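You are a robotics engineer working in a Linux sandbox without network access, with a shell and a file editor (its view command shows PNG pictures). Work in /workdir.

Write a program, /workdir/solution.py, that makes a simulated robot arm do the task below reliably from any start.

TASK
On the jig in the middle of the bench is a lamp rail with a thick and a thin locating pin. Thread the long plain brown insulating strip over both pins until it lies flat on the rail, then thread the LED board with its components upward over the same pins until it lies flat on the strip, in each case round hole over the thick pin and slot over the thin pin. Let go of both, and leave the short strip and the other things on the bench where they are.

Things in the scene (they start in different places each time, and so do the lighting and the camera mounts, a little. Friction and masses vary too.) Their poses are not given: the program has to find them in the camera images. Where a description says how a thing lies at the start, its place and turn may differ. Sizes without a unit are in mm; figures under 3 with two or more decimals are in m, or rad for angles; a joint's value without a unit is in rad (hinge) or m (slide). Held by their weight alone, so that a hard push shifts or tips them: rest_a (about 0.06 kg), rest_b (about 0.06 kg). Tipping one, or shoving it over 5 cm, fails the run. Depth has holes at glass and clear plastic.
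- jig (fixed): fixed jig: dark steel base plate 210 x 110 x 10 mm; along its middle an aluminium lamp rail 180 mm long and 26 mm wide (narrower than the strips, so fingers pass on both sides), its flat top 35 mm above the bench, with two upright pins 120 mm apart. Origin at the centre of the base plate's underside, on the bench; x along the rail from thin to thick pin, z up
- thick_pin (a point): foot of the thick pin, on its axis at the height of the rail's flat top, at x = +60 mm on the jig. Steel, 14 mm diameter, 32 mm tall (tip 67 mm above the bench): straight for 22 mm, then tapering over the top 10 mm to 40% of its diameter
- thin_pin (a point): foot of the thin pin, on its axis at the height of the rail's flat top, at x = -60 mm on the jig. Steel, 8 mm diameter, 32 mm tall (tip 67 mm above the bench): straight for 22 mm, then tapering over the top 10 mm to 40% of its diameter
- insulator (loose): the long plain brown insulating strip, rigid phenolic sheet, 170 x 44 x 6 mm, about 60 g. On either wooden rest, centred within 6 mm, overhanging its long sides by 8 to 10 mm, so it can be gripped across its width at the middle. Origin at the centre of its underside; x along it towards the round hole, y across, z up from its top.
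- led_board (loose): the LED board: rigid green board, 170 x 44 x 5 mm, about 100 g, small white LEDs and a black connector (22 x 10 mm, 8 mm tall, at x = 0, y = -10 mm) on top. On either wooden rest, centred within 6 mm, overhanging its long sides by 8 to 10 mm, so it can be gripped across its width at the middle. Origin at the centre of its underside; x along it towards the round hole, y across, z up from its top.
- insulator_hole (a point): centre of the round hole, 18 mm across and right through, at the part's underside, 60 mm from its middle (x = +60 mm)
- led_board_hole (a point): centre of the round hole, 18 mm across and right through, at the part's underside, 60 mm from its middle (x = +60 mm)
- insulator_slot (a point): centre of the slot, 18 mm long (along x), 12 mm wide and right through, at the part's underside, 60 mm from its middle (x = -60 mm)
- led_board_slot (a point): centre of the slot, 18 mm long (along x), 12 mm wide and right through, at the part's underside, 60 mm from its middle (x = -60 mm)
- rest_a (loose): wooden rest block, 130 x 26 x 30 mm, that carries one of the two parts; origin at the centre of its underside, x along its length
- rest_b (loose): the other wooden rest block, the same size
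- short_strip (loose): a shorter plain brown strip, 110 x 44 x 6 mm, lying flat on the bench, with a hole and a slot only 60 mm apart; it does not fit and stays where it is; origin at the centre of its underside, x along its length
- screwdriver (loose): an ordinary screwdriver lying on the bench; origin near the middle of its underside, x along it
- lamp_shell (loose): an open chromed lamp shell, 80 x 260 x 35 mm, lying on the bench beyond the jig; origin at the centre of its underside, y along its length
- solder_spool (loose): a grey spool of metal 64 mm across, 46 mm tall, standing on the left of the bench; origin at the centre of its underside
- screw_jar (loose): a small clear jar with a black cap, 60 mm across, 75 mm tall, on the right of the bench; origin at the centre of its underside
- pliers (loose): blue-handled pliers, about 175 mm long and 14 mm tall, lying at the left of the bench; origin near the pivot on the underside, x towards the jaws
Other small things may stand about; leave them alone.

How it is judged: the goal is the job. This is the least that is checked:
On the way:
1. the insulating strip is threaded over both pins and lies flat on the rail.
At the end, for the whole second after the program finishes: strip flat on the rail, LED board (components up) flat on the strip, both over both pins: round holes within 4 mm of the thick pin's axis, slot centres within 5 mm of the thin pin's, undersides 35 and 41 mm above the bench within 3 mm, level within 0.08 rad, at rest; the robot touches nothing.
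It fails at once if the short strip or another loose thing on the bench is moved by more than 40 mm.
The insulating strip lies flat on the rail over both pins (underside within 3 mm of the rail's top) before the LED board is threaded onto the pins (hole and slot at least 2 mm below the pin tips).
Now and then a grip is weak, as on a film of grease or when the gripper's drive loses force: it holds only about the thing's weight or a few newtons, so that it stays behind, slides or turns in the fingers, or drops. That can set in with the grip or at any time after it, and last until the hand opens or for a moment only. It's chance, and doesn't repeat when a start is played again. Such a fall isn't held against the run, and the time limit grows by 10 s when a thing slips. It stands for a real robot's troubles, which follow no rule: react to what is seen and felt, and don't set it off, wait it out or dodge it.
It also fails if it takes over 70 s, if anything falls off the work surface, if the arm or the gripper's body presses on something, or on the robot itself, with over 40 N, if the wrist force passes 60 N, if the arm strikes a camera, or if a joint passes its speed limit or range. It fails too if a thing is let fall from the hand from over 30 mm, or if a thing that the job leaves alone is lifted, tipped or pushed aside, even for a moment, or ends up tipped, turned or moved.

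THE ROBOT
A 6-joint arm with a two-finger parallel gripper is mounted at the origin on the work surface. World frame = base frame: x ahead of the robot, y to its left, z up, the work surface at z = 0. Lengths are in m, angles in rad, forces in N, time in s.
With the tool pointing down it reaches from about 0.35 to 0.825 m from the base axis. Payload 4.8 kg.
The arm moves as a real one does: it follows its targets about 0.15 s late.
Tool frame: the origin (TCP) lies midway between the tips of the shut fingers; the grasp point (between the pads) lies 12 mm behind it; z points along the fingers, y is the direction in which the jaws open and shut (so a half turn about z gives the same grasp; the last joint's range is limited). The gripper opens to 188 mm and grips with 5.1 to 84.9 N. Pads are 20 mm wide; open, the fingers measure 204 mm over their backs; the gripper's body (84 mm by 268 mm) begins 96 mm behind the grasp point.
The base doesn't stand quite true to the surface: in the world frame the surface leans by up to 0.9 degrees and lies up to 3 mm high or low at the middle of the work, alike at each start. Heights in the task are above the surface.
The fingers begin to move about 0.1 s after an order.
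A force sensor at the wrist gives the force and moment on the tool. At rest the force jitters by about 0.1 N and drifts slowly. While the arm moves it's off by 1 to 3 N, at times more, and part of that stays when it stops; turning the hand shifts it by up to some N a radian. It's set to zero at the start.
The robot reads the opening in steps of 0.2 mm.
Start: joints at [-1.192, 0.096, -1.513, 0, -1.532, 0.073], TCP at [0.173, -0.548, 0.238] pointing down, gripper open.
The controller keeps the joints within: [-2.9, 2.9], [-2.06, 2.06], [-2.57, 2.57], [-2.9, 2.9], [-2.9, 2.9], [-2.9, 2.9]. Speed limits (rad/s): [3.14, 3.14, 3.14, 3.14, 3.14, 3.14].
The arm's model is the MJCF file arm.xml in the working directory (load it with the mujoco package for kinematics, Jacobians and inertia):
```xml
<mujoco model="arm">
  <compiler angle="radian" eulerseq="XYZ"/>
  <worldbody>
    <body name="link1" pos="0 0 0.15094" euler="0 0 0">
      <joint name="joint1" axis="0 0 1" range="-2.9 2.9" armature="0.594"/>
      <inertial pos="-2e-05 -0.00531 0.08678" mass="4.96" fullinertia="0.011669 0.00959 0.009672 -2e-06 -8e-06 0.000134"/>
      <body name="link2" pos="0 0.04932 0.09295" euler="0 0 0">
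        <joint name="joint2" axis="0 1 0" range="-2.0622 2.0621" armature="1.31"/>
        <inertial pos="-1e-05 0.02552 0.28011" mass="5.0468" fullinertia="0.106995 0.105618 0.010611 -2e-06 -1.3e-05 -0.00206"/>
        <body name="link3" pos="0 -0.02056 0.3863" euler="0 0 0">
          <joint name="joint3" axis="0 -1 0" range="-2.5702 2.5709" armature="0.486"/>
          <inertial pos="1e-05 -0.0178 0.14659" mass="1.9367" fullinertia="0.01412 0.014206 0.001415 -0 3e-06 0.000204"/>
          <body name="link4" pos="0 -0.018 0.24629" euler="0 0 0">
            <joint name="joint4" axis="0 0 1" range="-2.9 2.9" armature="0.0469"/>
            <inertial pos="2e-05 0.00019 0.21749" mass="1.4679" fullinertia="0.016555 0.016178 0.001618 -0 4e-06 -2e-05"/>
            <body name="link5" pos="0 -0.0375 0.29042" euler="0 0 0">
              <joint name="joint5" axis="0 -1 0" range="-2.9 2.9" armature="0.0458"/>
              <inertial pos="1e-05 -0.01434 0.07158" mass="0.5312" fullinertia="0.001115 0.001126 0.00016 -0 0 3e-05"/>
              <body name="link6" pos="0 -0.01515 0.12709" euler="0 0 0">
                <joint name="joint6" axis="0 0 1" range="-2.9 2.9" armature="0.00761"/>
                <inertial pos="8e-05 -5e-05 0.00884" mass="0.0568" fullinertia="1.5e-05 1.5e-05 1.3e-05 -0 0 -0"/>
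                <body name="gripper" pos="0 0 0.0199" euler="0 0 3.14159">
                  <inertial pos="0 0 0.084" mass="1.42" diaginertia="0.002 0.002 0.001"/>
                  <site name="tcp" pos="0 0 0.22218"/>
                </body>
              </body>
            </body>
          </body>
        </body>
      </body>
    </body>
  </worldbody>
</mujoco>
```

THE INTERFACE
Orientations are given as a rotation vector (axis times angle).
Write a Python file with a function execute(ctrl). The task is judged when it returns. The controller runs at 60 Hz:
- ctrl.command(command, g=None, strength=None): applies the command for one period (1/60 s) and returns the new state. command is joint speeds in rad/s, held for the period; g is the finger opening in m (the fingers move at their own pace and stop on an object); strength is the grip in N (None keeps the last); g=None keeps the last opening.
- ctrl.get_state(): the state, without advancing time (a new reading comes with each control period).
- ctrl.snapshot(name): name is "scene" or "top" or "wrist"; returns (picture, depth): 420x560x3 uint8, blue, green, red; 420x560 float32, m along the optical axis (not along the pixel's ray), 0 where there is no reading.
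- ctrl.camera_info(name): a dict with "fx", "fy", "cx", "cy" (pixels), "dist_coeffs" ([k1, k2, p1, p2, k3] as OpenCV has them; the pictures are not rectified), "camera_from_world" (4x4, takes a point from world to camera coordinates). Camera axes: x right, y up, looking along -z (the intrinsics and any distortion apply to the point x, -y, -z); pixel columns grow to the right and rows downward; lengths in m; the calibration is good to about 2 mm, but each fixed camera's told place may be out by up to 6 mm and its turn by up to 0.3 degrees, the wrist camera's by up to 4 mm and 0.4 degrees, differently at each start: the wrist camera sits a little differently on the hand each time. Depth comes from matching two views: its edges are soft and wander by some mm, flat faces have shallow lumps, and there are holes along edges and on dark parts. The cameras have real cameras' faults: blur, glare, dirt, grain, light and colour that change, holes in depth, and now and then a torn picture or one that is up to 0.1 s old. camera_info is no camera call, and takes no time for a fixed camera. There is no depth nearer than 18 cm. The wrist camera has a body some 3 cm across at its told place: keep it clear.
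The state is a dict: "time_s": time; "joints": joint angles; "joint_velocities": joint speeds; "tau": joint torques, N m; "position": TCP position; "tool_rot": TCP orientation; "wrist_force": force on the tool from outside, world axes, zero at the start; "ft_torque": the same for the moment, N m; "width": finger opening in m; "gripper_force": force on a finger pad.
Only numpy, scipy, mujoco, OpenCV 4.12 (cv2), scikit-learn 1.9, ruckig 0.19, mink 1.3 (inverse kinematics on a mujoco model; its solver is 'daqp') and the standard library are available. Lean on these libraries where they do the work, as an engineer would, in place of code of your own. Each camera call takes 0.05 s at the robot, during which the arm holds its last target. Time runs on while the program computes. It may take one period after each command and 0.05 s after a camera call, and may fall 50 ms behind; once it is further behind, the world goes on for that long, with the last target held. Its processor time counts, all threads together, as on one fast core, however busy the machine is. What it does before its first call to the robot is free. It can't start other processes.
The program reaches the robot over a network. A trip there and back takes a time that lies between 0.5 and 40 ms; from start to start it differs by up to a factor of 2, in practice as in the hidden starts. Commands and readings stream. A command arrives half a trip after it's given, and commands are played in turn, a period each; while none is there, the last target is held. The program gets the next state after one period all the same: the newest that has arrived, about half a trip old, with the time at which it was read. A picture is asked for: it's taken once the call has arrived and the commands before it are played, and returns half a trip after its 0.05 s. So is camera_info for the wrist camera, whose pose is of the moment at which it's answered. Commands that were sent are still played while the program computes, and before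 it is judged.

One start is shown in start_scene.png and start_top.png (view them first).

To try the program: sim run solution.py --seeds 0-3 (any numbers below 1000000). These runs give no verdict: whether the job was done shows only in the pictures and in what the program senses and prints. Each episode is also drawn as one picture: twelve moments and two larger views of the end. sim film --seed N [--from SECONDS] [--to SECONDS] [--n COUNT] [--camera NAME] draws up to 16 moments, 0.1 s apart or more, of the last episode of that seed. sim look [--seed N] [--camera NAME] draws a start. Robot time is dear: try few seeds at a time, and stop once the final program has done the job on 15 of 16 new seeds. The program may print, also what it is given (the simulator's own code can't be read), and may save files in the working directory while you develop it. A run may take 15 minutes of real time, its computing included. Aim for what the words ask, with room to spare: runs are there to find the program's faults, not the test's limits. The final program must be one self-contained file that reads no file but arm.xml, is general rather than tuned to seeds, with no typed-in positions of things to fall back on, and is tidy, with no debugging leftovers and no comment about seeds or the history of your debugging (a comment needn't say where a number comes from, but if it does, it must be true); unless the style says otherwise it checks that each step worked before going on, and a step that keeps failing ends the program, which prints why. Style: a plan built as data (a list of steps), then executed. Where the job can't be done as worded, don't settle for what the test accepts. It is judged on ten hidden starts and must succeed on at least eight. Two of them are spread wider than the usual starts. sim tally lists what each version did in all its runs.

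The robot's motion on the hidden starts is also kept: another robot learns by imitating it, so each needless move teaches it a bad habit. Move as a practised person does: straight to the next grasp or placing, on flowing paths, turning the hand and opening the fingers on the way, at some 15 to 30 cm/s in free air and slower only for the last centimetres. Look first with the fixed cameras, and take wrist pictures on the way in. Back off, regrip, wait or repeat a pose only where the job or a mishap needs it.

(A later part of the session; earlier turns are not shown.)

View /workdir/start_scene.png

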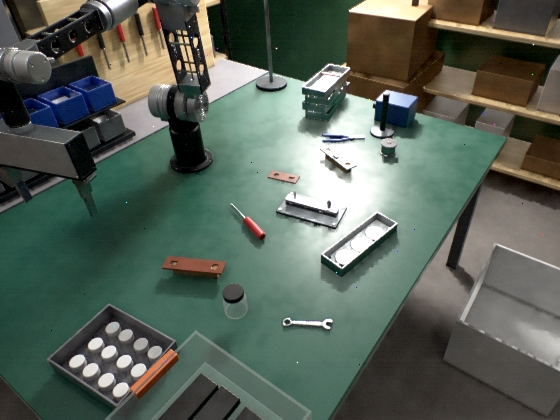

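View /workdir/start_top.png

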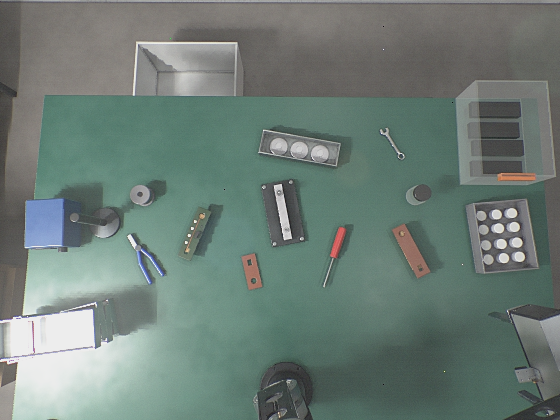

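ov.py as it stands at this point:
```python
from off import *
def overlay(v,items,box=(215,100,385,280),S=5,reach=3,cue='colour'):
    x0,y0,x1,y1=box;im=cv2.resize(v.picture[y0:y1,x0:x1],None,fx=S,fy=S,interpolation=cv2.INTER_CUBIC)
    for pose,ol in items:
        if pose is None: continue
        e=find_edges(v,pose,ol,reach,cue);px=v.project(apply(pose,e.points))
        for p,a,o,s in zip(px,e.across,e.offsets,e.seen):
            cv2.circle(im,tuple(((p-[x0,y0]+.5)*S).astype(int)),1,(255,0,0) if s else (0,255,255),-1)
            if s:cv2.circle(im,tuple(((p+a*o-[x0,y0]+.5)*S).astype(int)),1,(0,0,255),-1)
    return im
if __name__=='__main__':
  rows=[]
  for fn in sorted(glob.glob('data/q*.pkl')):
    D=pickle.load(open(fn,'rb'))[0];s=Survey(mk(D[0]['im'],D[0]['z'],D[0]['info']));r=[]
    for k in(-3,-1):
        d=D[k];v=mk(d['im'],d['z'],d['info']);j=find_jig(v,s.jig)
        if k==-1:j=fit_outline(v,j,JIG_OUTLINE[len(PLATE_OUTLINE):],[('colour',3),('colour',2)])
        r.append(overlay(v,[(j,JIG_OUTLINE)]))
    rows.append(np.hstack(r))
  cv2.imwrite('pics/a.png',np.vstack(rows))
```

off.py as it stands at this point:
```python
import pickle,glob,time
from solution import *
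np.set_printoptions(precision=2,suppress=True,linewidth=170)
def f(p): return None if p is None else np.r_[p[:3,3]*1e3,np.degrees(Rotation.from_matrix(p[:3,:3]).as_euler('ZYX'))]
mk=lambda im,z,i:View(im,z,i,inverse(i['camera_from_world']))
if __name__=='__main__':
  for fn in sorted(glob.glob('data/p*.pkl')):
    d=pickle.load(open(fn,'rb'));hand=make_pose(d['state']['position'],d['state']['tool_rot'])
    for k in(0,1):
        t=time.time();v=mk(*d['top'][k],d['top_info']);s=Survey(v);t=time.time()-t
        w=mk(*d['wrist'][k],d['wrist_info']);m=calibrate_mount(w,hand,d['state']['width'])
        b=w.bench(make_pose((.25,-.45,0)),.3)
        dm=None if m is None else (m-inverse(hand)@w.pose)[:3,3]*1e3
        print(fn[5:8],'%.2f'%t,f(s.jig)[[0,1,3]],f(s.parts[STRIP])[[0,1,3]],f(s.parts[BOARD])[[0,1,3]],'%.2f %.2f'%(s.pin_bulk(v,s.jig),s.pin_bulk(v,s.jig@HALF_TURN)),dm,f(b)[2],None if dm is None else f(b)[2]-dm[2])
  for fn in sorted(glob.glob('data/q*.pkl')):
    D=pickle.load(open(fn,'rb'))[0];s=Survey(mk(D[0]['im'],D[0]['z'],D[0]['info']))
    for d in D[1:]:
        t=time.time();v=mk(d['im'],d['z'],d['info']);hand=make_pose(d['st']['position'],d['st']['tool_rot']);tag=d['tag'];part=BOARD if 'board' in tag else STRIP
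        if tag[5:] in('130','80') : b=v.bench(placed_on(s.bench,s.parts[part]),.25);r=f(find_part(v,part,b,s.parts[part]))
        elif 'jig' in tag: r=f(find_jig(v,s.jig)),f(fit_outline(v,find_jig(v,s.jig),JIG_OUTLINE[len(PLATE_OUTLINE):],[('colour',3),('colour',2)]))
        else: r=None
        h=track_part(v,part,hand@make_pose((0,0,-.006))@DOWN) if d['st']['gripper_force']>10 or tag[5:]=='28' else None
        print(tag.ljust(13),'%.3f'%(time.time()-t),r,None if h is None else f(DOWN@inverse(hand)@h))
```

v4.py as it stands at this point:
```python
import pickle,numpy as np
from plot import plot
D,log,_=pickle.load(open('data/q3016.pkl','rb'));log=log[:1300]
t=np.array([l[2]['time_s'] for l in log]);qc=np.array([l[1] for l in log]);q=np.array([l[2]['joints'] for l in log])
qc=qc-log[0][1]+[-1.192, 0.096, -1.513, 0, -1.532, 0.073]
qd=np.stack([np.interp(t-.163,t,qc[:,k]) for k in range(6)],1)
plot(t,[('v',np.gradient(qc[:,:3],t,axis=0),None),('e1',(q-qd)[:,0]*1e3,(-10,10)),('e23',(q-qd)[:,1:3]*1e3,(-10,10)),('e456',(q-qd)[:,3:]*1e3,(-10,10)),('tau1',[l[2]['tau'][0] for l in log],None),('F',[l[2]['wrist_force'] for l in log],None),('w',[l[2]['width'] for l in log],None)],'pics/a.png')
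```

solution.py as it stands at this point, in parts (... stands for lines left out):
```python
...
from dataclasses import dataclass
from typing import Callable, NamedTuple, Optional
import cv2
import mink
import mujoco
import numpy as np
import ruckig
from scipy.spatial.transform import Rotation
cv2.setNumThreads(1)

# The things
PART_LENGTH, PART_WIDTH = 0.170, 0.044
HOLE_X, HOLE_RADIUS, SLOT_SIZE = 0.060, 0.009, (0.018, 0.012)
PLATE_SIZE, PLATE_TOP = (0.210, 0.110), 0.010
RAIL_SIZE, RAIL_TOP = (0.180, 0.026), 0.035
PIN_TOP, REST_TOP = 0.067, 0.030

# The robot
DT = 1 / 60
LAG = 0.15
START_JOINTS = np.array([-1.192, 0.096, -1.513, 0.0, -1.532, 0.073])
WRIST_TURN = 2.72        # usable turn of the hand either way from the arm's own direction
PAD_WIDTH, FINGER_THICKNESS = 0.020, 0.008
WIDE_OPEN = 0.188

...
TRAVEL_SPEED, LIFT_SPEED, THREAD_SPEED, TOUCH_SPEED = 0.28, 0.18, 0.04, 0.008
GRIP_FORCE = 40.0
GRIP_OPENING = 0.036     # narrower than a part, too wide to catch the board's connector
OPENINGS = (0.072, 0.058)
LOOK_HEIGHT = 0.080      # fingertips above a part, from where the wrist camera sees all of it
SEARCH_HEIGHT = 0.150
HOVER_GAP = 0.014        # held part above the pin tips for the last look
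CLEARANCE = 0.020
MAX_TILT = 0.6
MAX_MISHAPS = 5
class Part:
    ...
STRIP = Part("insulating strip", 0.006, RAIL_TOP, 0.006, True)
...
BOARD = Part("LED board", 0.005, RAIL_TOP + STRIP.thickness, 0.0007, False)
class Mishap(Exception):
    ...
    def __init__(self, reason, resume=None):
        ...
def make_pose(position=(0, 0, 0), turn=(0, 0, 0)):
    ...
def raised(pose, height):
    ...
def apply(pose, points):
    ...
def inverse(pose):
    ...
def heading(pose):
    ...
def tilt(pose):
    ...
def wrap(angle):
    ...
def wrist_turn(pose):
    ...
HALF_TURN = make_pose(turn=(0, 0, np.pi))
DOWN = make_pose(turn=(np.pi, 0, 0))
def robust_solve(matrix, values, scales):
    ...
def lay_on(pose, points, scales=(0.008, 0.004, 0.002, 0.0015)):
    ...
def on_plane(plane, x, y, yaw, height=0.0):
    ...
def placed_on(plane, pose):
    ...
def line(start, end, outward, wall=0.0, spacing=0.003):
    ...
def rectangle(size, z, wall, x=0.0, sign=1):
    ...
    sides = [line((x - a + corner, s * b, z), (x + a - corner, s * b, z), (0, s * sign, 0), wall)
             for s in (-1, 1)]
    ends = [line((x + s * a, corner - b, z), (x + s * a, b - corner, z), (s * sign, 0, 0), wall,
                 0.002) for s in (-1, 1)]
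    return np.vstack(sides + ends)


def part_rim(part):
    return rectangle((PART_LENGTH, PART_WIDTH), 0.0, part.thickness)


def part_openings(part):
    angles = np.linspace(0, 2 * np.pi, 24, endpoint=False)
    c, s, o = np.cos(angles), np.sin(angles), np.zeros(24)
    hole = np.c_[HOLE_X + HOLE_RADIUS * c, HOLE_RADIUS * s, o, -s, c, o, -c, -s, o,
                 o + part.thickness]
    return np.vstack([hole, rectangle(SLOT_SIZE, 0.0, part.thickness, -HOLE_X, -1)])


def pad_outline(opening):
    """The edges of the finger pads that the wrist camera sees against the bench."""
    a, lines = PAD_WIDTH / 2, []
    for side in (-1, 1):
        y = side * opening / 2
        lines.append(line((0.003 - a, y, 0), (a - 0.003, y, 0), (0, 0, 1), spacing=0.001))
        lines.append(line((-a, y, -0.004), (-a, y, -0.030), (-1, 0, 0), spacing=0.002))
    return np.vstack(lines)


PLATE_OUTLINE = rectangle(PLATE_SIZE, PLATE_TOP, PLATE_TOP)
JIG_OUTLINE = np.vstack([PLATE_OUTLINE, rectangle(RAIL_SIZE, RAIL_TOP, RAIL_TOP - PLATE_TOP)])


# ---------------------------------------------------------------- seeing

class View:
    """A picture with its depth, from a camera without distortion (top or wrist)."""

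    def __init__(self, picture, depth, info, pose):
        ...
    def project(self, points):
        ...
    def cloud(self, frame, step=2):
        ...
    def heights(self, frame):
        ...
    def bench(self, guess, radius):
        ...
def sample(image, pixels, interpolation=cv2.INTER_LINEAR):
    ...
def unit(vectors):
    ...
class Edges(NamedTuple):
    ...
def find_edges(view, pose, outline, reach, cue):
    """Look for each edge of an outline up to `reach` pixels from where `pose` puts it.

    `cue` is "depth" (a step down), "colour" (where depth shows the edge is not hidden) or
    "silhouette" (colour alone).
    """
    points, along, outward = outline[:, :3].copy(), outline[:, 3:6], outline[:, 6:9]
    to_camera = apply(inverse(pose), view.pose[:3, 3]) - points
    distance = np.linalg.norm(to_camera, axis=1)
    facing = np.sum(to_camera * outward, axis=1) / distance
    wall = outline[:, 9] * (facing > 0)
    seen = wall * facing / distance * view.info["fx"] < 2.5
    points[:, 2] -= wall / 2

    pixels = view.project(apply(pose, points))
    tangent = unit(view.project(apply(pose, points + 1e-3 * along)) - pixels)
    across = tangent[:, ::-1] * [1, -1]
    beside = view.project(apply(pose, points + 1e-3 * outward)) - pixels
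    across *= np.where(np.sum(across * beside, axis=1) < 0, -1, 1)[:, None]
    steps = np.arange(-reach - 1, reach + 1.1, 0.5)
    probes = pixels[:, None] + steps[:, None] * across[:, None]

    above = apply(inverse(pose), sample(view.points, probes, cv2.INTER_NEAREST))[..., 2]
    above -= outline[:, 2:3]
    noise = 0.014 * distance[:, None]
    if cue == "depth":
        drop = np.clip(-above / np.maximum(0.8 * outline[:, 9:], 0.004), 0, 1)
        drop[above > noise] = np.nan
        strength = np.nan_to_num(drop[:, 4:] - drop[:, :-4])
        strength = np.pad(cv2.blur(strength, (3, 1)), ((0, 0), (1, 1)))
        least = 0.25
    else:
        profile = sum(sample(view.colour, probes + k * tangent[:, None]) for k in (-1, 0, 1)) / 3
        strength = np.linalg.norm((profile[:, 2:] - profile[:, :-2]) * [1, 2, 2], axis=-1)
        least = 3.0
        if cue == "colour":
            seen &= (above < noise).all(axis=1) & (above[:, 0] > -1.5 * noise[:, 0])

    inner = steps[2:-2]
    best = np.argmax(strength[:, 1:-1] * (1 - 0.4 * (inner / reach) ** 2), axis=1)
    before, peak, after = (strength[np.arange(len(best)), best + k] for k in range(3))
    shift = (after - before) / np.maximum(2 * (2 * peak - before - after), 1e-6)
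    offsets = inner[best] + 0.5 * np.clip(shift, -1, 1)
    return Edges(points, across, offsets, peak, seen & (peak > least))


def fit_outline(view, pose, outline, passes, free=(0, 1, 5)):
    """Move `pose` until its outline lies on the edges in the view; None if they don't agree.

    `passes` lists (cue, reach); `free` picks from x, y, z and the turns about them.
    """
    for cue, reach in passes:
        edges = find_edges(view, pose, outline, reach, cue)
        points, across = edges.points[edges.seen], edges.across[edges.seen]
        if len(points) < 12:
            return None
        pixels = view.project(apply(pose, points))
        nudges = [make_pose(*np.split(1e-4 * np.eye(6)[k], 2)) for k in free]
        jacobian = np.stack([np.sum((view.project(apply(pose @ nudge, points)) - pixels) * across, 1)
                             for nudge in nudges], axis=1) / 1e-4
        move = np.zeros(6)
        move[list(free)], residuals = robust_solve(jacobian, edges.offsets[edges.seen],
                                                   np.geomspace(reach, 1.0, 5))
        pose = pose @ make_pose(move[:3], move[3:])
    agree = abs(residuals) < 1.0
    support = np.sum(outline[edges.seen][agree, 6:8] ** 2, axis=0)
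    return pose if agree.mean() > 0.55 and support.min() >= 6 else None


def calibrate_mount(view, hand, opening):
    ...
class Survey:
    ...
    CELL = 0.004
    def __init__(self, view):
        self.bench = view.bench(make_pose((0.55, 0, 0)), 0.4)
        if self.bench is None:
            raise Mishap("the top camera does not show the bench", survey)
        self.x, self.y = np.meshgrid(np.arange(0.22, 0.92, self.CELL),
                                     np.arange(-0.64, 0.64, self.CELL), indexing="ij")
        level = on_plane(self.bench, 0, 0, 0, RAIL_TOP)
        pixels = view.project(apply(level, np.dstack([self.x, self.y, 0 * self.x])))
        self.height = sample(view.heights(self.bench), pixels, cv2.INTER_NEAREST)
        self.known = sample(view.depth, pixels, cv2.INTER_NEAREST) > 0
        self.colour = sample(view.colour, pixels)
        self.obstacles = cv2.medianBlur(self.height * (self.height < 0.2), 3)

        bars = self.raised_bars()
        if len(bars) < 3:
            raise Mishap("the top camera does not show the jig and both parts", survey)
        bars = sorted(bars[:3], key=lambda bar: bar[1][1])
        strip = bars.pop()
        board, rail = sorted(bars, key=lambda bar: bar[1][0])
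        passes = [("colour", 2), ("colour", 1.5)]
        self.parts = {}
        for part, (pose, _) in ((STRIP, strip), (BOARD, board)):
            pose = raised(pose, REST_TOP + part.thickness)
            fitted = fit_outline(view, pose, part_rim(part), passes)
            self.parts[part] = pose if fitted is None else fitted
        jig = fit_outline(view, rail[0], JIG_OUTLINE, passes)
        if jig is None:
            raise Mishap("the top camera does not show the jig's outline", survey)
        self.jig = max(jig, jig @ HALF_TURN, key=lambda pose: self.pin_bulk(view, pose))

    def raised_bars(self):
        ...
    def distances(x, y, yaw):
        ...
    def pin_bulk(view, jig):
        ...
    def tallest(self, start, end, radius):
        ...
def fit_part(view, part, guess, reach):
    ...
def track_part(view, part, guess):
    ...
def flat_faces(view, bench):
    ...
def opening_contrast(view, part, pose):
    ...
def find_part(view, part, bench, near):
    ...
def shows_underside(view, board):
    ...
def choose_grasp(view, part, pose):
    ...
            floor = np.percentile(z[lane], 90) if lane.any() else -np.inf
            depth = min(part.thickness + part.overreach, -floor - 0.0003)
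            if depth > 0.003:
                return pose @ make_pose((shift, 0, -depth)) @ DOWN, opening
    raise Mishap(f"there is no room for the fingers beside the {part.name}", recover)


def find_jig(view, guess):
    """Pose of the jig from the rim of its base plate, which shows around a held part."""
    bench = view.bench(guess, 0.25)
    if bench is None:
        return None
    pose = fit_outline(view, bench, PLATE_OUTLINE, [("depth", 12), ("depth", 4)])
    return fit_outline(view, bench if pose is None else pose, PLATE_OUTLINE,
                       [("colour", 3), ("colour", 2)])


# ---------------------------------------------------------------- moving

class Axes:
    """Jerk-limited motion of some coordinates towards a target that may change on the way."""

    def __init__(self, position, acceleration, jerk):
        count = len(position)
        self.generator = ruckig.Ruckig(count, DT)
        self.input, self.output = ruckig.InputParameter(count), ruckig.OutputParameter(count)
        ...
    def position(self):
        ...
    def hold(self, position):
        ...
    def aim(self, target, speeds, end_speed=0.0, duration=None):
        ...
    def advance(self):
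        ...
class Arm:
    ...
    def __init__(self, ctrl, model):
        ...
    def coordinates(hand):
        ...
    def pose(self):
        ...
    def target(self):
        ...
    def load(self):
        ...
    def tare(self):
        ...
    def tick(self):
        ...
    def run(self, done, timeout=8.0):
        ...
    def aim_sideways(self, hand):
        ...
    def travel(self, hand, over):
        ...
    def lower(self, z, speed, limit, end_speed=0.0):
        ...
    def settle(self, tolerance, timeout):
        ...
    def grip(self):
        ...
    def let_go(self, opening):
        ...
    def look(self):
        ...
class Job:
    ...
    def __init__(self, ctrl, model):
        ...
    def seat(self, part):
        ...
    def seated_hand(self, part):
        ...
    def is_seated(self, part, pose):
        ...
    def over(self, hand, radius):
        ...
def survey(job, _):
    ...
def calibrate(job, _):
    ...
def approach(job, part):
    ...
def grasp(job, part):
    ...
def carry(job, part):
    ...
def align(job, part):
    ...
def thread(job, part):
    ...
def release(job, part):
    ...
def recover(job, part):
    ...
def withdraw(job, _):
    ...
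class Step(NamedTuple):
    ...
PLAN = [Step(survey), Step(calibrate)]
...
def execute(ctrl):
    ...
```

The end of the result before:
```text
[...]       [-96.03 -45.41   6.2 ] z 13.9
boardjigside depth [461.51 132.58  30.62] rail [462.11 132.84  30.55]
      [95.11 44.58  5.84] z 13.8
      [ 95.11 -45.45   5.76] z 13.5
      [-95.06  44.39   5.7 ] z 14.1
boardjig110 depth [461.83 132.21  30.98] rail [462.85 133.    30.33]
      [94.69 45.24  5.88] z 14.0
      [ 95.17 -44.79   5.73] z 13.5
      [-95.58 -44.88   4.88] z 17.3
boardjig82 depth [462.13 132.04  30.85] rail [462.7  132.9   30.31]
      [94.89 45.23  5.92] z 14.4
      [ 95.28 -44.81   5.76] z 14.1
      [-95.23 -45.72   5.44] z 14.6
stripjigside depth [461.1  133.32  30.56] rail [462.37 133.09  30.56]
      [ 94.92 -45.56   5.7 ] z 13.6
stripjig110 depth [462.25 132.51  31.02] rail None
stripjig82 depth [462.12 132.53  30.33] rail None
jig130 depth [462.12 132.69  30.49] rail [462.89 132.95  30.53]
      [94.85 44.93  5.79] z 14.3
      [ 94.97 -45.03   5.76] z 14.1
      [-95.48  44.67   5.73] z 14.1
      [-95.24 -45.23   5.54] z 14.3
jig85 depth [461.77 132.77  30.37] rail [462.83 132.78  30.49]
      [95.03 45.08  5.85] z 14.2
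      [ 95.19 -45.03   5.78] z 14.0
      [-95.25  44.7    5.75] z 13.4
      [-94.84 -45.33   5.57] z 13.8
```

```bash
cd /workdir; python - <<'E'
s=open('solution.py').read()
def rep(a,b):
    global s
    assert s.count(a)==1,a
    s=s.replace(a,b)
rep('''PIN_TOP, REST_TOP = 0.067, 0.030
''','''PIN_TOP, REST_TOP = 0.067, 0.030
# The four bright screw heads on the base plate, as measured in wrist pictures
SCREW_PLACE, SCREW_RADIUS, SCREW_TOP = (0.095, 0.045), 0.006, 0.014
''')
rep('''def part_rim(part):''','''def circle(x, y, z, radius, wall, sign=1):
    angles = np.linspace(0, 2 * np.pi, 24, endpoint=False)
    c, s, o = np.cos(angles), np.sin(angles), np.zeros(24)
    return np.c_[x + radius * c, y + radius * s, z + o, -s, c, o, sign * c, sign * s, o, wall + o]


def part_rim(part):''')
a=s.index('    angles = np.linspace(0, 2 * np.pi, 24, endpoint=False)\n    c, s, o = np.cos(angles), np.sin(angles), np.zeros(24)\n    hole')
b=s.index('def pad_outline')
s=s[:a]+'''    return np.vstack([circle(HOLE_X, 0.0, 0.0, HOLE_RADIUS, part.thickness, -1),
                      rectangle(SLOT_SIZE, 0.0, part.thickness, -HOLE_X, -1)])


'''+s[b:]
rep('''JIG_OUTLINE = np.vstack([PLATE_OUTLINE, rectangle(RAIL_SIZE, RAIL_TOP, RAIL_TOP - PLATE_TOP)])
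''','''RAIL_OUTLINE = rectangle(RAIL_SIZE, RAIL_TOP, RAIL_TOP - PLATE_TOP)
SCREW_OUTLINE = np.vstack([circle(a * SCREW_PLACE[0], b * SCREW_PLACE[1], SCREW_TOP, SCREW_RADIUS, 0)
                           for a in (-1, 1) for b in (-1, 1)])
''')
rep("fit_outline(view, rail[0], JIG_OUTLINE, passes)","fit_outline(view, rail[0], np.vstack([PLATE_OUTLINE, RAIL_OUTLINE]), passes)")
a=s.index('def find_jig');b=s.index('# ---------------------------------------------------------------- moving')
s=s[:a]+'''def find_jig(view, guess):
    """Pose of the jig from its base plate and screws, which show around a held part."""
    bench = view.bench(guess, 0.25)
    if bench is None:
        return None
    rough = fit_outline(view, bench, PLATE_OUTLINE, [("depth", 12), ("depth", 4)])
    fine = fit_outline(view, bench if rough is None else rough, SCREW_OUTLINE,
                       [("colour", 2.5), ("colour", 2)])
    if fine is None or rough is None:
        return rough if fine is None else fine
    return fine if abs(wrap(heading(fine) - heading(rough))) < 0.015 else rough


'''+s[b:]
rep('''    support = np.sum(outline[edges.seen][agree, 6:8] ** 2, axis=0)
    return pose if agree.mean() > 0.55 and support.min() >= 6 else None''','''    support = np.sum(unit(jacobian[agree, :2]) ** 2, axis=0)
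    return pose if agree.mean() > 0.55 and support.min() >= 6 else None''')
open('solution.py','w').write(s)
E
sed -i 's/JIG_OUTLINE\[len(PLATE_OUTLINE):\]/RAIL_OUTLINE/' off.py; python off.py
cat > o2.py <<'E'
from ov import *
rows=[]
for fn in sorted(glob.glob('data/q*.pkl')):
    D=pickle.load(open(fn,'rb'))[0];r=[]
    for k in(13,14,15,17):
        d=D[k];v=mk(d['im'],d['z'],d['info']);hand=make_pose(d['st']['position'],d['st']['tool_rot'])
        h=track_part(v,STRIP,hand@make_pose((0,0,-.006))@DOWN)
        r.append(overlay(v,[(h,np.vstack([part_rim(STRIP),part_openings(STRIP)]))],box=(265,130,355,280)))
    rows.append(np.hstack(r))
cv2.imwrite('pics/a.png',np.vstack(rows))
E
python o2.py
```

View /workdir/pics/a.png

```text
p0_ 0.21 [459.75 137.06  30.75] [ 448.31 -227.21  -19.38] [582.39 274.53 -10.97] 0.65 0.24 [-0.21  2.91  3.87] 4.707716105906081 0.841494144510448
p0_ 0.13 [459.47 137.39  30.6 ] [ 448.33 -227.3   -19.37] [580.48 274.88 -11.41] 0.75 0.27 [-0.23  2.89  3.95] 4.745681081453124 0.7907981720832735
p1_ 0.13 [588.71 -13.95   5.45] [ 495.41 -217.1   -32.49] [495.98 249.29   2.35] 0.58 0.23 [-2.1   0.27  4.89] 3.568399294637351 -1.3169522471246835
p1_ 0.13 [588.72 -14.08   5.35] [ 495.43 -217.09  -32.51] [496.09 249.49   2.21] 0.52 0.26 [-2.18  0.28  4.78] 3.5020089182749077 -1.2758931257580093
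p2_ 0.13 [558.36 -93.03 -33.53] [ 482.8  -336.02    7.76] [628.09 238.82 -69.37] 0.62 0.34 [ 0.22 -0.52  2.9 ] 3.3883255373312897 0.49007269945489274
p2_ 0.13 [558.35 -93.02 -33.49] [ 482.82 -335.98    7.76] [628.09 239.17 -69.47] 0.56 0.27 [ 0.25 -0.52  2.9 ] 3.3444730253128196 0.4476416812676498
p3_ 0.13 [474.5  -98.69 -28.38] [ 583.29 -298.58  -11.83] [559.69 355.7  -28.81] 0.70 0.31 [ 1.04 -0.53  2.25] 2.3669988813287626 0.11635404194747956
p3_ 0.13 [474.66 -98.66 -28.36] [ 582.87 -298.57  -11.73] [558.37 357.14 -29.34] 0.63 0.26 [ 0.98 -0.55  2.1 ] 2.3410742169245617 0.2372871783242485
p4_ 0.13 [649.19  72.43 -15.01] [449.89 378.96 -30.72] [ 577.72 -236.52  -27.8 ] 0.61 0.39 [-4.92 -0.8   1.87] 1.9289849030712116 0.06283554976648142
p4_ 0.13 [649.18  72.46 -15.01] [449.86 378.75 -30.71] [ 578.9  -237.27  -27.87] 0.65 0.40 [-4.82 -0.75  1.76] 1.8371507832179526 0.07715696687477758
p5_ 0.14 [585.91   4.74 -29.25] [ 566.39 -196.93  -28.58] [505.99 238.13  18.  ] 0.61 0.41 [-3.01  0.08 -0.1 ] 1.736302147239379 1.8349133735860688
p5_ 0.14 [585.9    4.62 -29.32] [ 566.36 -196.92  -28.58] [505.57 237.95  18.06] 0.80 0.50 [-3.02  0.14 -0.39] 1.7381925304517365 2.12451639080835
start         0.003 None None
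board130      0.011 [621.   242.49  29.29 -69.67  -0.7    0.23] None
board80       0.012 [621.23 241.88  29.54 -69.64  -0.68   0.29] None
board28       0.007 None [-3.71 -6.37 -1.8  -0.67 -0.51 -0.1 ]
boardgrip     0.002 None None
boardlift     0.002 None None
boardjigside  0.010 (array([552.54, -93.75,  -1.21, -33.52,  -0.39,  -0.31]), array([552.52, -94.26,  -1.21, -33.39,  -0.39,  -0.32])) None
boardjig110   0.010 (array([553.04, -93.63,  -0.86, -33.57,  -0.42,  -0.29]), array([553.08, -94.01,  -0.86, -33.41,  -0.42,  -0.29])) None
boardjig82    0.010 (array([553.06, -93.81,  -0.74, -33.57,  -0.4 ,  -0.3 ]), array([553.27, -94.29,  -0.74, -33.49,  -0.4 ,  -0.3 ])) None
strip130      0.011 [ 477.41 -338.78   37.99    7.63    0.15   -0.28] None
strip80       0.012 [ 477.71 -338.99   38.25    7.61    0.03   -0.54] None
strip28       0.007 None [-5.93 -0.32  6.89 -1.52  0.19 -0.1 ]
stripgrip     0.007 None [-6.05 -0.34  7.05 -1.3   0.11 -0.11]
striplift     0.006 None [-5.88 -0.25  6.99 -1.45  0.16 -0.01]
stripjigside  0.014 (array([552.64, -93.16,  -1.33, -33.26,  -0.4 ,  -0.29]), array([552.5 , -92.97,  -1.33, -33.31,  -0.4 ,  -0.29])) [-5.88 -1.29  7.   -0.57  0.04 -0.24]
stripjig110   0.014 (array([553.05, -93.59,  -0.91, -33.48,  -0.41,  -0.29]), None) [-5.91 -0.26  7.05 -1.32  0.09 -0.38]
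stripjig82    0.014 (array([553.02, -93.96,  -0.81, -33.47,  -0.41,  -0.29]), None) [-5.69 -0.41  6.99 -1.33  0.01 -0.24]
jig130        0.011 (array([552.79, -94.52,  -1.  , -33.67,  -0.41,  -0.32]), array([552.97, -94.96,  -1.  , -33.54,  -0.41,  -0.32])) None
jig85         0.011 (array([552.97, -93.88,  -0.72, -33.5 ,  -0.37,  -0.3 ]), array([553.15, -94.02,  -0.72, -33.58,  -0.37,  -0.3 ])) None
start         0.002 None None
board130      0.011 [588.86 272.79  30.17 -11.44  -0.15   0.03] None
board80       0.011 [590.1  272.13  29.99 -11.33  -0.18  -0.45] None
board28       0.006 None [ 4.75  0.39 -1.66  0.46  0.11  0.07]
boardgrip     0.002 None None
boardlift     0.002 None None
boardjigside  0.010 (array([462.34, 132.68,  -3.3 ,  30.59,   0.48,  -0.75]), array([462.13, 132.84,  -3.31,  30.54,   0.48,  -0.75])) None
boardjig110   0.010 (array([462.88, 132.73,  -3.16,  30.65,   0.46,  -0.72]), array([462.83, 132.99,  -3.16,  30.32,   0.46,  -0.72])) None
boardjig82    0.010 (array([462.91, 132.53,  -3.24,  30.71,   0.47,  -0.74]), array([462.71, 132.9 ,  -3.24,  30.32,   0.47,  -0.74])) None
strip130      0.011 [ 454.3  -232.4    37.82  -19.7    -0.22   -0.68] None
strip80       0.010 [ 454.77 -232.56   37.8   -19.65   -0.26   -0.35] None
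strip28       0.006 None [ 5.72 -0.2   6.16  1.13 -0.16 -0.48]
stripgrip     0.006 None [ 7.54  3.34  6.27  0.12 -0.13 -0.52]
striplift     0.006 None None
stripjigside  0.013 (array([461.11, 133.31,  -3.22,  30.58,   0.48,  -0.75]), array([462.37, 133.09,  -3.22,  30.56,   0.48,  -0.75])) [ 6.18  3.31  6.23 -0.01 -0.1  -0.19]
stripjig110   0.013 (array([462.6 , 133.23,  -3.23,  30.43,   0.46,  -0.72]), None) [ 5.75  3.44  6.23 -0.04 -0.08 -0.27]
stripjig82    0.013 (array([462.7 , 132.87,  -3.23,  30.51,   0.47,  -0.73]), None) [ 5.43  3.42  6.19 -0.02 -0.   -0.08]
jig130        0.010 (array([462.94, 132.82,  -3.13,  30.61,   0.46,  -0.72]), array([462.89, 132.94,  -3.13,  30.53,   0.46,  -0.72])) None
jig85         0.010 (array([463.02, 132.8 ,  -3.2 ,  30.6 ,   0.5 ,  -0.73]), array([462.84, 132.78,  -3.2 ,  30.49,   0.5 ,  -0.73])) None
```

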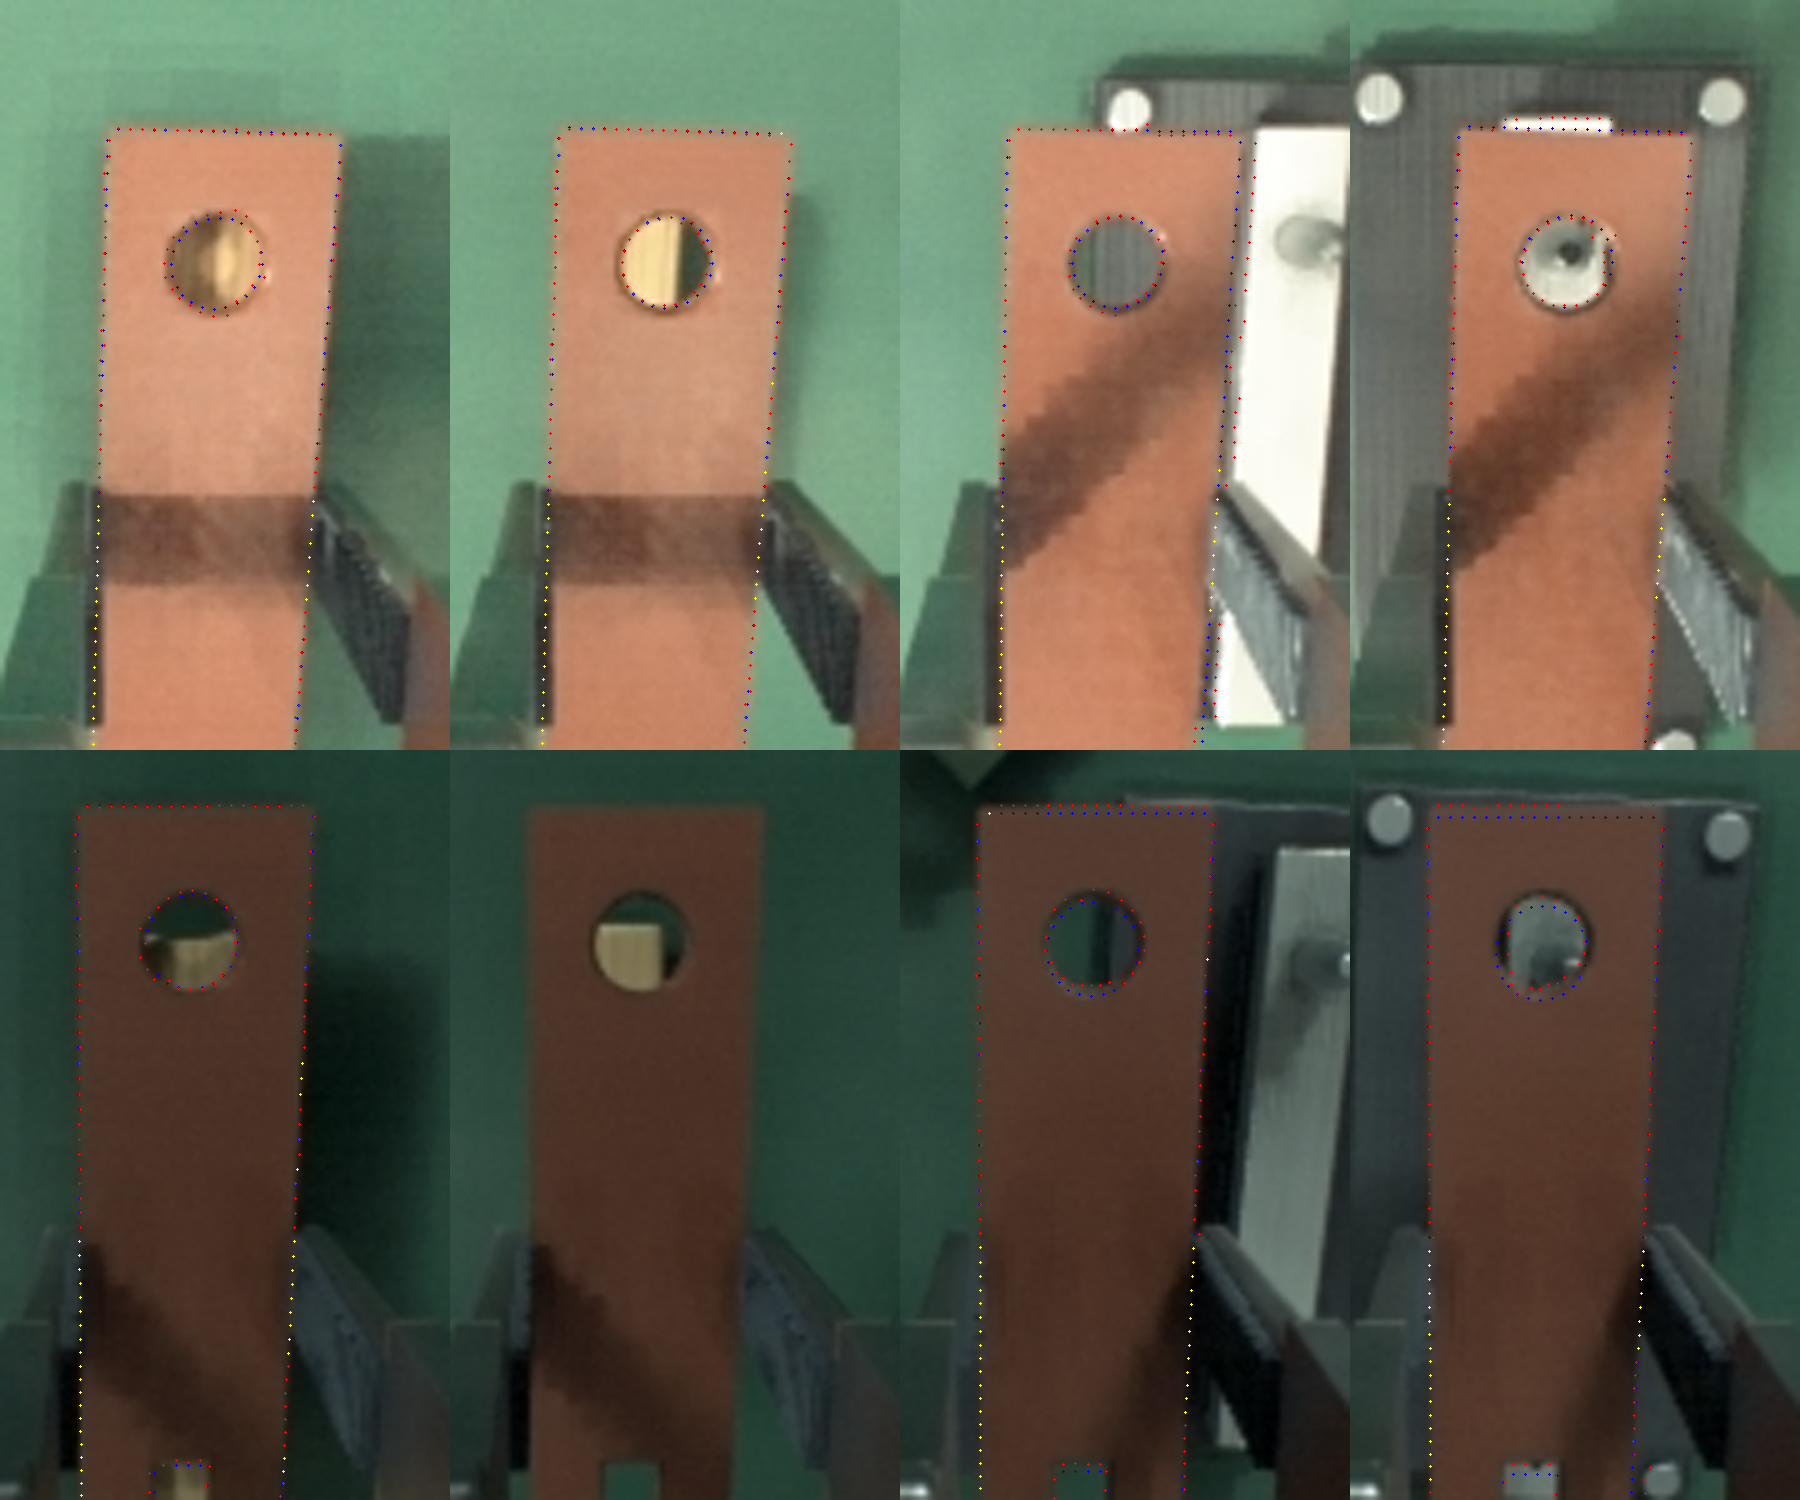

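```bash
cd /workdir; cat > ed.py <<'E'
class Ed:
    def __init__(s): s.s=open('solution.py').read()
    def rep(s,a,b):
        assert s.s.count(a)==1,(s.s.count(a),a)
        s.s=s.s.replace(a,b)
    def between(s,a,b,new):
        i=s.s.index(a);j=s.s.index(b,i);s.s=s.s[:i]+new+s.s[j:]
    def save(s): open('solution.py','w').write(s.s)
E
python - <<'E'
from ed import Ed
e=Ed()
e.between('    if cue == "depth":','    before, peak, after','''    if cue == "depth":
        level = np.where(above > noise, np.nan, above)
        strength = np.nan_to_num(level[:, :-4] - level[:, 4:])
        strength = np.pad(cv2.blur(strength, (3, 1)), ((0, 0), (1, 1)))
        least, merit = 0.001, strength
    else:
        profile = sum(sample(view.colour, probes + k * tangent[:, None]) for k in (-1, 0, 1))
        profile = profile * np.array([1, 2, 2]) / 3
        strength = np.linalg.norm(profile[:, 2:] - profile[:, :-2], axis=-1)
        least, merit = 2.5, strength
        if cue == "colour":
            seen &= (above < noise).all(axis=1) & (above[:, 0] > -1.5 * noise[:, 0])
            # An edge counts for less if the colour has already changed just inside it.
            inside = np.maximum(np.arange(strength.shape[1]) - 2, 0)
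            change = np.linalg.norm(profile[:, inside] - profile[:, :1], axis=-1)
            merit = strength / (1 + (change / 20) ** 2)

    inner = steps[2:-2]
    is_peak = strength[:, 1:-1] >= np.maximum(strength[:, :-2], strength[:, 2:])
    best = np.argmax(merit[:, 1:-1] * is_peak * (1 - 0.4 * (inner / reach) ** 2), axis=1)
''')
e.rep("seen & (peak > least))","seen & (peak > least) & is_peak.any(axis=1))")
e.rep("offsets, peak, seen","offsets, strength.max(axis=1), seen")
e.save()
E
python off.py | tail -38
cat > touch.py <<'E'

def execute(ctrl):
    job=Job(ctrl,mujoco.MjModel.from_xml_path("arm.xml"));a=job.arm;survey(job,None)
    v,h=a.look();m=calibrate_mount(v,h,a.state['width']);print('dm',(m-a.mount)[:3,3])
    a.opening=.044
    for x,y in[(.1734,-.5467),(.36,-.15),(.36,.25),(.75,-.2)]:
        p=on_plane(job.map.bench,x,y,np.arctan2(y,x))
        if np.max(job.map.obstacles[np.hypot(job.map.x-x,job.map.y-y)<.04],initial=0)>.008: print('busy');continue
        a.travel(raised(p,.08)@DOWN,.12);a.run(lambda:False,.5);v,h=a.look();b=placed_on(v.bench(p,.2),h)
        a.lower(b[2,3]+.008,.08,8);a.run(lambda:False,.3);a.tare();L=[]
        a.upwards.aim([b[2,3]-.008],[.004])
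        while a.load[2]<4 and not a.upwards.arrived: a.tick();L.append((round(a.state['position'][2]*1e3,2),round(a.load[2],1)))
        a.upwards.hold([a.state['position'][2]]);print(x,y,'cam',b[2,3]*1e3,np.array(L[-6:]).tolist())
    a.travel(raised(p,.08)@DOWN,.08)
E
cat solution.py touch.py > t.py; sim run t.py --seeds 0
```

```text
start         0.004 None None
board130      0.012 [621.06 242.51  29.29 -69.65  -0.7    0.23] None
board80       0.013 [621.17 241.91  29.54 -69.64  -0.68   0.29] None
board28       0.007 None [-3.78 -6.41 -1.8  -0.75 -0.52 -0.1 ]
boardgrip     0.002 None None
boardlift     0.002 None None
boardjigside  0.012 (array([552.54, -93.75,  -1.24, -33.52,  -0.4 ,  -0.3 ]), array([552.53, -94.27,  -1.24, -33.38,  -0.4 ,  -0.3 ])) None
boardjig110   0.012 (array([553.04, -93.63,  -0.85, -33.57,  -0.42,  -0.29]), array([553.09, -94.01,  -0.84, -33.41,  -0.42,  -0.29])) None
boardjig82    0.011 (array([553.07, -93.79,  -0.75, -33.58,  -0.4 ,  -0.3 ]), array([553.26, -94.3 ,  -0.74, -33.49,  -0.4 ,  -0.3 ])) None
strip130      0.012 [ 477.38 -338.78   37.99    7.64    0.15   -0.28] None
strip80       0.012 [ 477.69 -338.99   38.25    7.62    0.03   -0.54] None
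strip28       0.007 None [-6.13 -0.33  6.89 -1.49  0.19 -0.1 ]
stripgrip     0.007 None [-6.06 -0.34  7.05 -1.32  0.11 -0.11]
striplift     0.007 None [-6.01 -0.26  6.99 -1.49  0.16 -0.01]
stripjigside  0.016 (array([552.63, -93.17,  -1.32, -33.25,  -0.4 ,  -0.29]), array([552.51, -92.97,  -1.32, -33.3 ,  -0.4 ,  -0.29])) [-6.2  -0.53  6.99 -1.32  0.04 -0.24]
stripjig110   0.015 (array([553.05, -93.6 ,  -0.94, -33.48,  -0.43,  -0.28]), None) [-6.1  -0.29  7.05 -1.4   0.09 -0.38]
stripjig82    0.015 (array([553.02, -93.96,  -0.79, -33.47,  -0.4 ,  -0.29]), None) [-6.03 -0.44  6.99 -1.32  0.01 -0.24]
jig130        0.011 (array([552.79, -94.54,  -0.94, -33.67,  -0.4 ,  -0.31]), array([552.96, -94.93,  -0.94, -33.54,  -0.4 ,  -0.31])) None
jig85         0.011 (array([552.98, -93.89,  -0.73, -33.5 ,  -0.37,  -0.3 ]), array([553.17, -94.04,  -0.73, -33.59,  -0.37,  -0.29])) None
start         0.002 None None
board130      0.012 [588.98 272.84  30.17 -11.44  -0.15   0.03] None
board80       0.012 [590.22 272.19  29.99 -11.24  -0.18  -0.45] None
board28       0.007 None [ 4.92  0.4  -1.66  0.5   0.11  0.07]
boardgrip     0.002 None None
boardlift     0.002 None None
boardjigside  0.011 (array([462.34, 132.68,  -3.3 ,  30.59,   0.47,  -0.75]), array([461.94, 132.74,  -3.3 ,  30.52,   0.47,  -0.75])) None
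boardjig110   0.011 (array([462.88, 132.72,  -3.17,  30.65,   0.46,  -0.7 ]), array([462.82, 133.  ,  -3.17,  30.32,   0.46,  -0.7 ])) None
boardjig82    0.011 (array([462.91, 132.53,  -3.24,  30.72,   0.48,  -0.73]), array([462.71, 132.9 ,  -3.25,  30.31,   0.48,  -0.73])) None
strip130      0.011 [ 454.32 -232.42   37.82  -19.7    -0.22   -0.68] None
strip80       0.011 [ 454.72 -232.54   37.8   -19.68   -0.26   -0.35] None
strip28       0.007 None [ 6.92 -0.2   6.17  1.2  -0.16 -0.48]
stripgrip     0.007 None [ 7.55  3.35  6.27  0.09 -0.13 -0.52]
striplift     0.007 None [ 7.6   3.54  6.17  0.02 -0.05 -0.24]
stripjigside  0.015 (array([461.42, 133.19,  -3.2 ,  30.62,   0.49,  -0.73]), array([462.32, 133.05,  -3.2 ,  30.55,   0.49,  -0.73])) [ 7.87  3.34  6.23  0.02 -0.1  -0.19]
stripjig110   0.014 (array([462.6 , 133.24,  -3.2 ,  30.42,   0.47,  -0.71]), None) [ 7.18  3.49  6.23 -0.06 -0.08 -0.27]
stripjig82    0.014 (array([462.7 , 132.88,  -3.23,  30.51,   0.48,  -0.71]), None) [ 7.46  3.41  6.19 -0.   -0.   -0.08]
jig130        0.011 (array([462.94, 132.83,  -3.1 ,  30.61,   0.47,  -0.71]), array([462.89, 132.95,  -3.1 ,  30.53,   0.47,  -0.72])) None
jig85         0.011 (array([463.02, 132.79,  -3.24,  30.6 ,   0.49,  -0.73]), array([462.8 , 132.76,  -3.24,  30.49,   0.49,  -0.73])) None
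seed 0: ran (25.1 s, 0.21 s of it while the program computed)
  peaks (forces smoothed over 0.04 s; joint_speed as a share of its limit): {'wrist_N': 6.27, 'joint_speed': 0.31}
  printed:
    dm [ 0.00024954 -0.00050069  0.00287168]
    0.1734 -0.5467 cam 4.137746422061335 [[3.99, 2.5], [3.99, 2.3], [4.01, 2.4], [4.0, 2.8], [4.0, 3.4], [3.98, 4.0]]
    busy
    0.36 0.25 cam -6.236259889671824 [[-6.43, 2.2], [-6.43, 2.8], [-6.45, 3.6], [-6.42, 3.7], [-6.46, 3.7], [-6.45, 4.4]]
    0.75 -0.2 cam 0.880756015678667 [[0.93, 2.8], [0.97, 3.2], [0.99, 3.3], [0.94, 3.5], [0.97, 3.8], [0.96, 4.4]]
seed 0 drawn, picture: /workdir/pics/film_9_0.png
1 run
```

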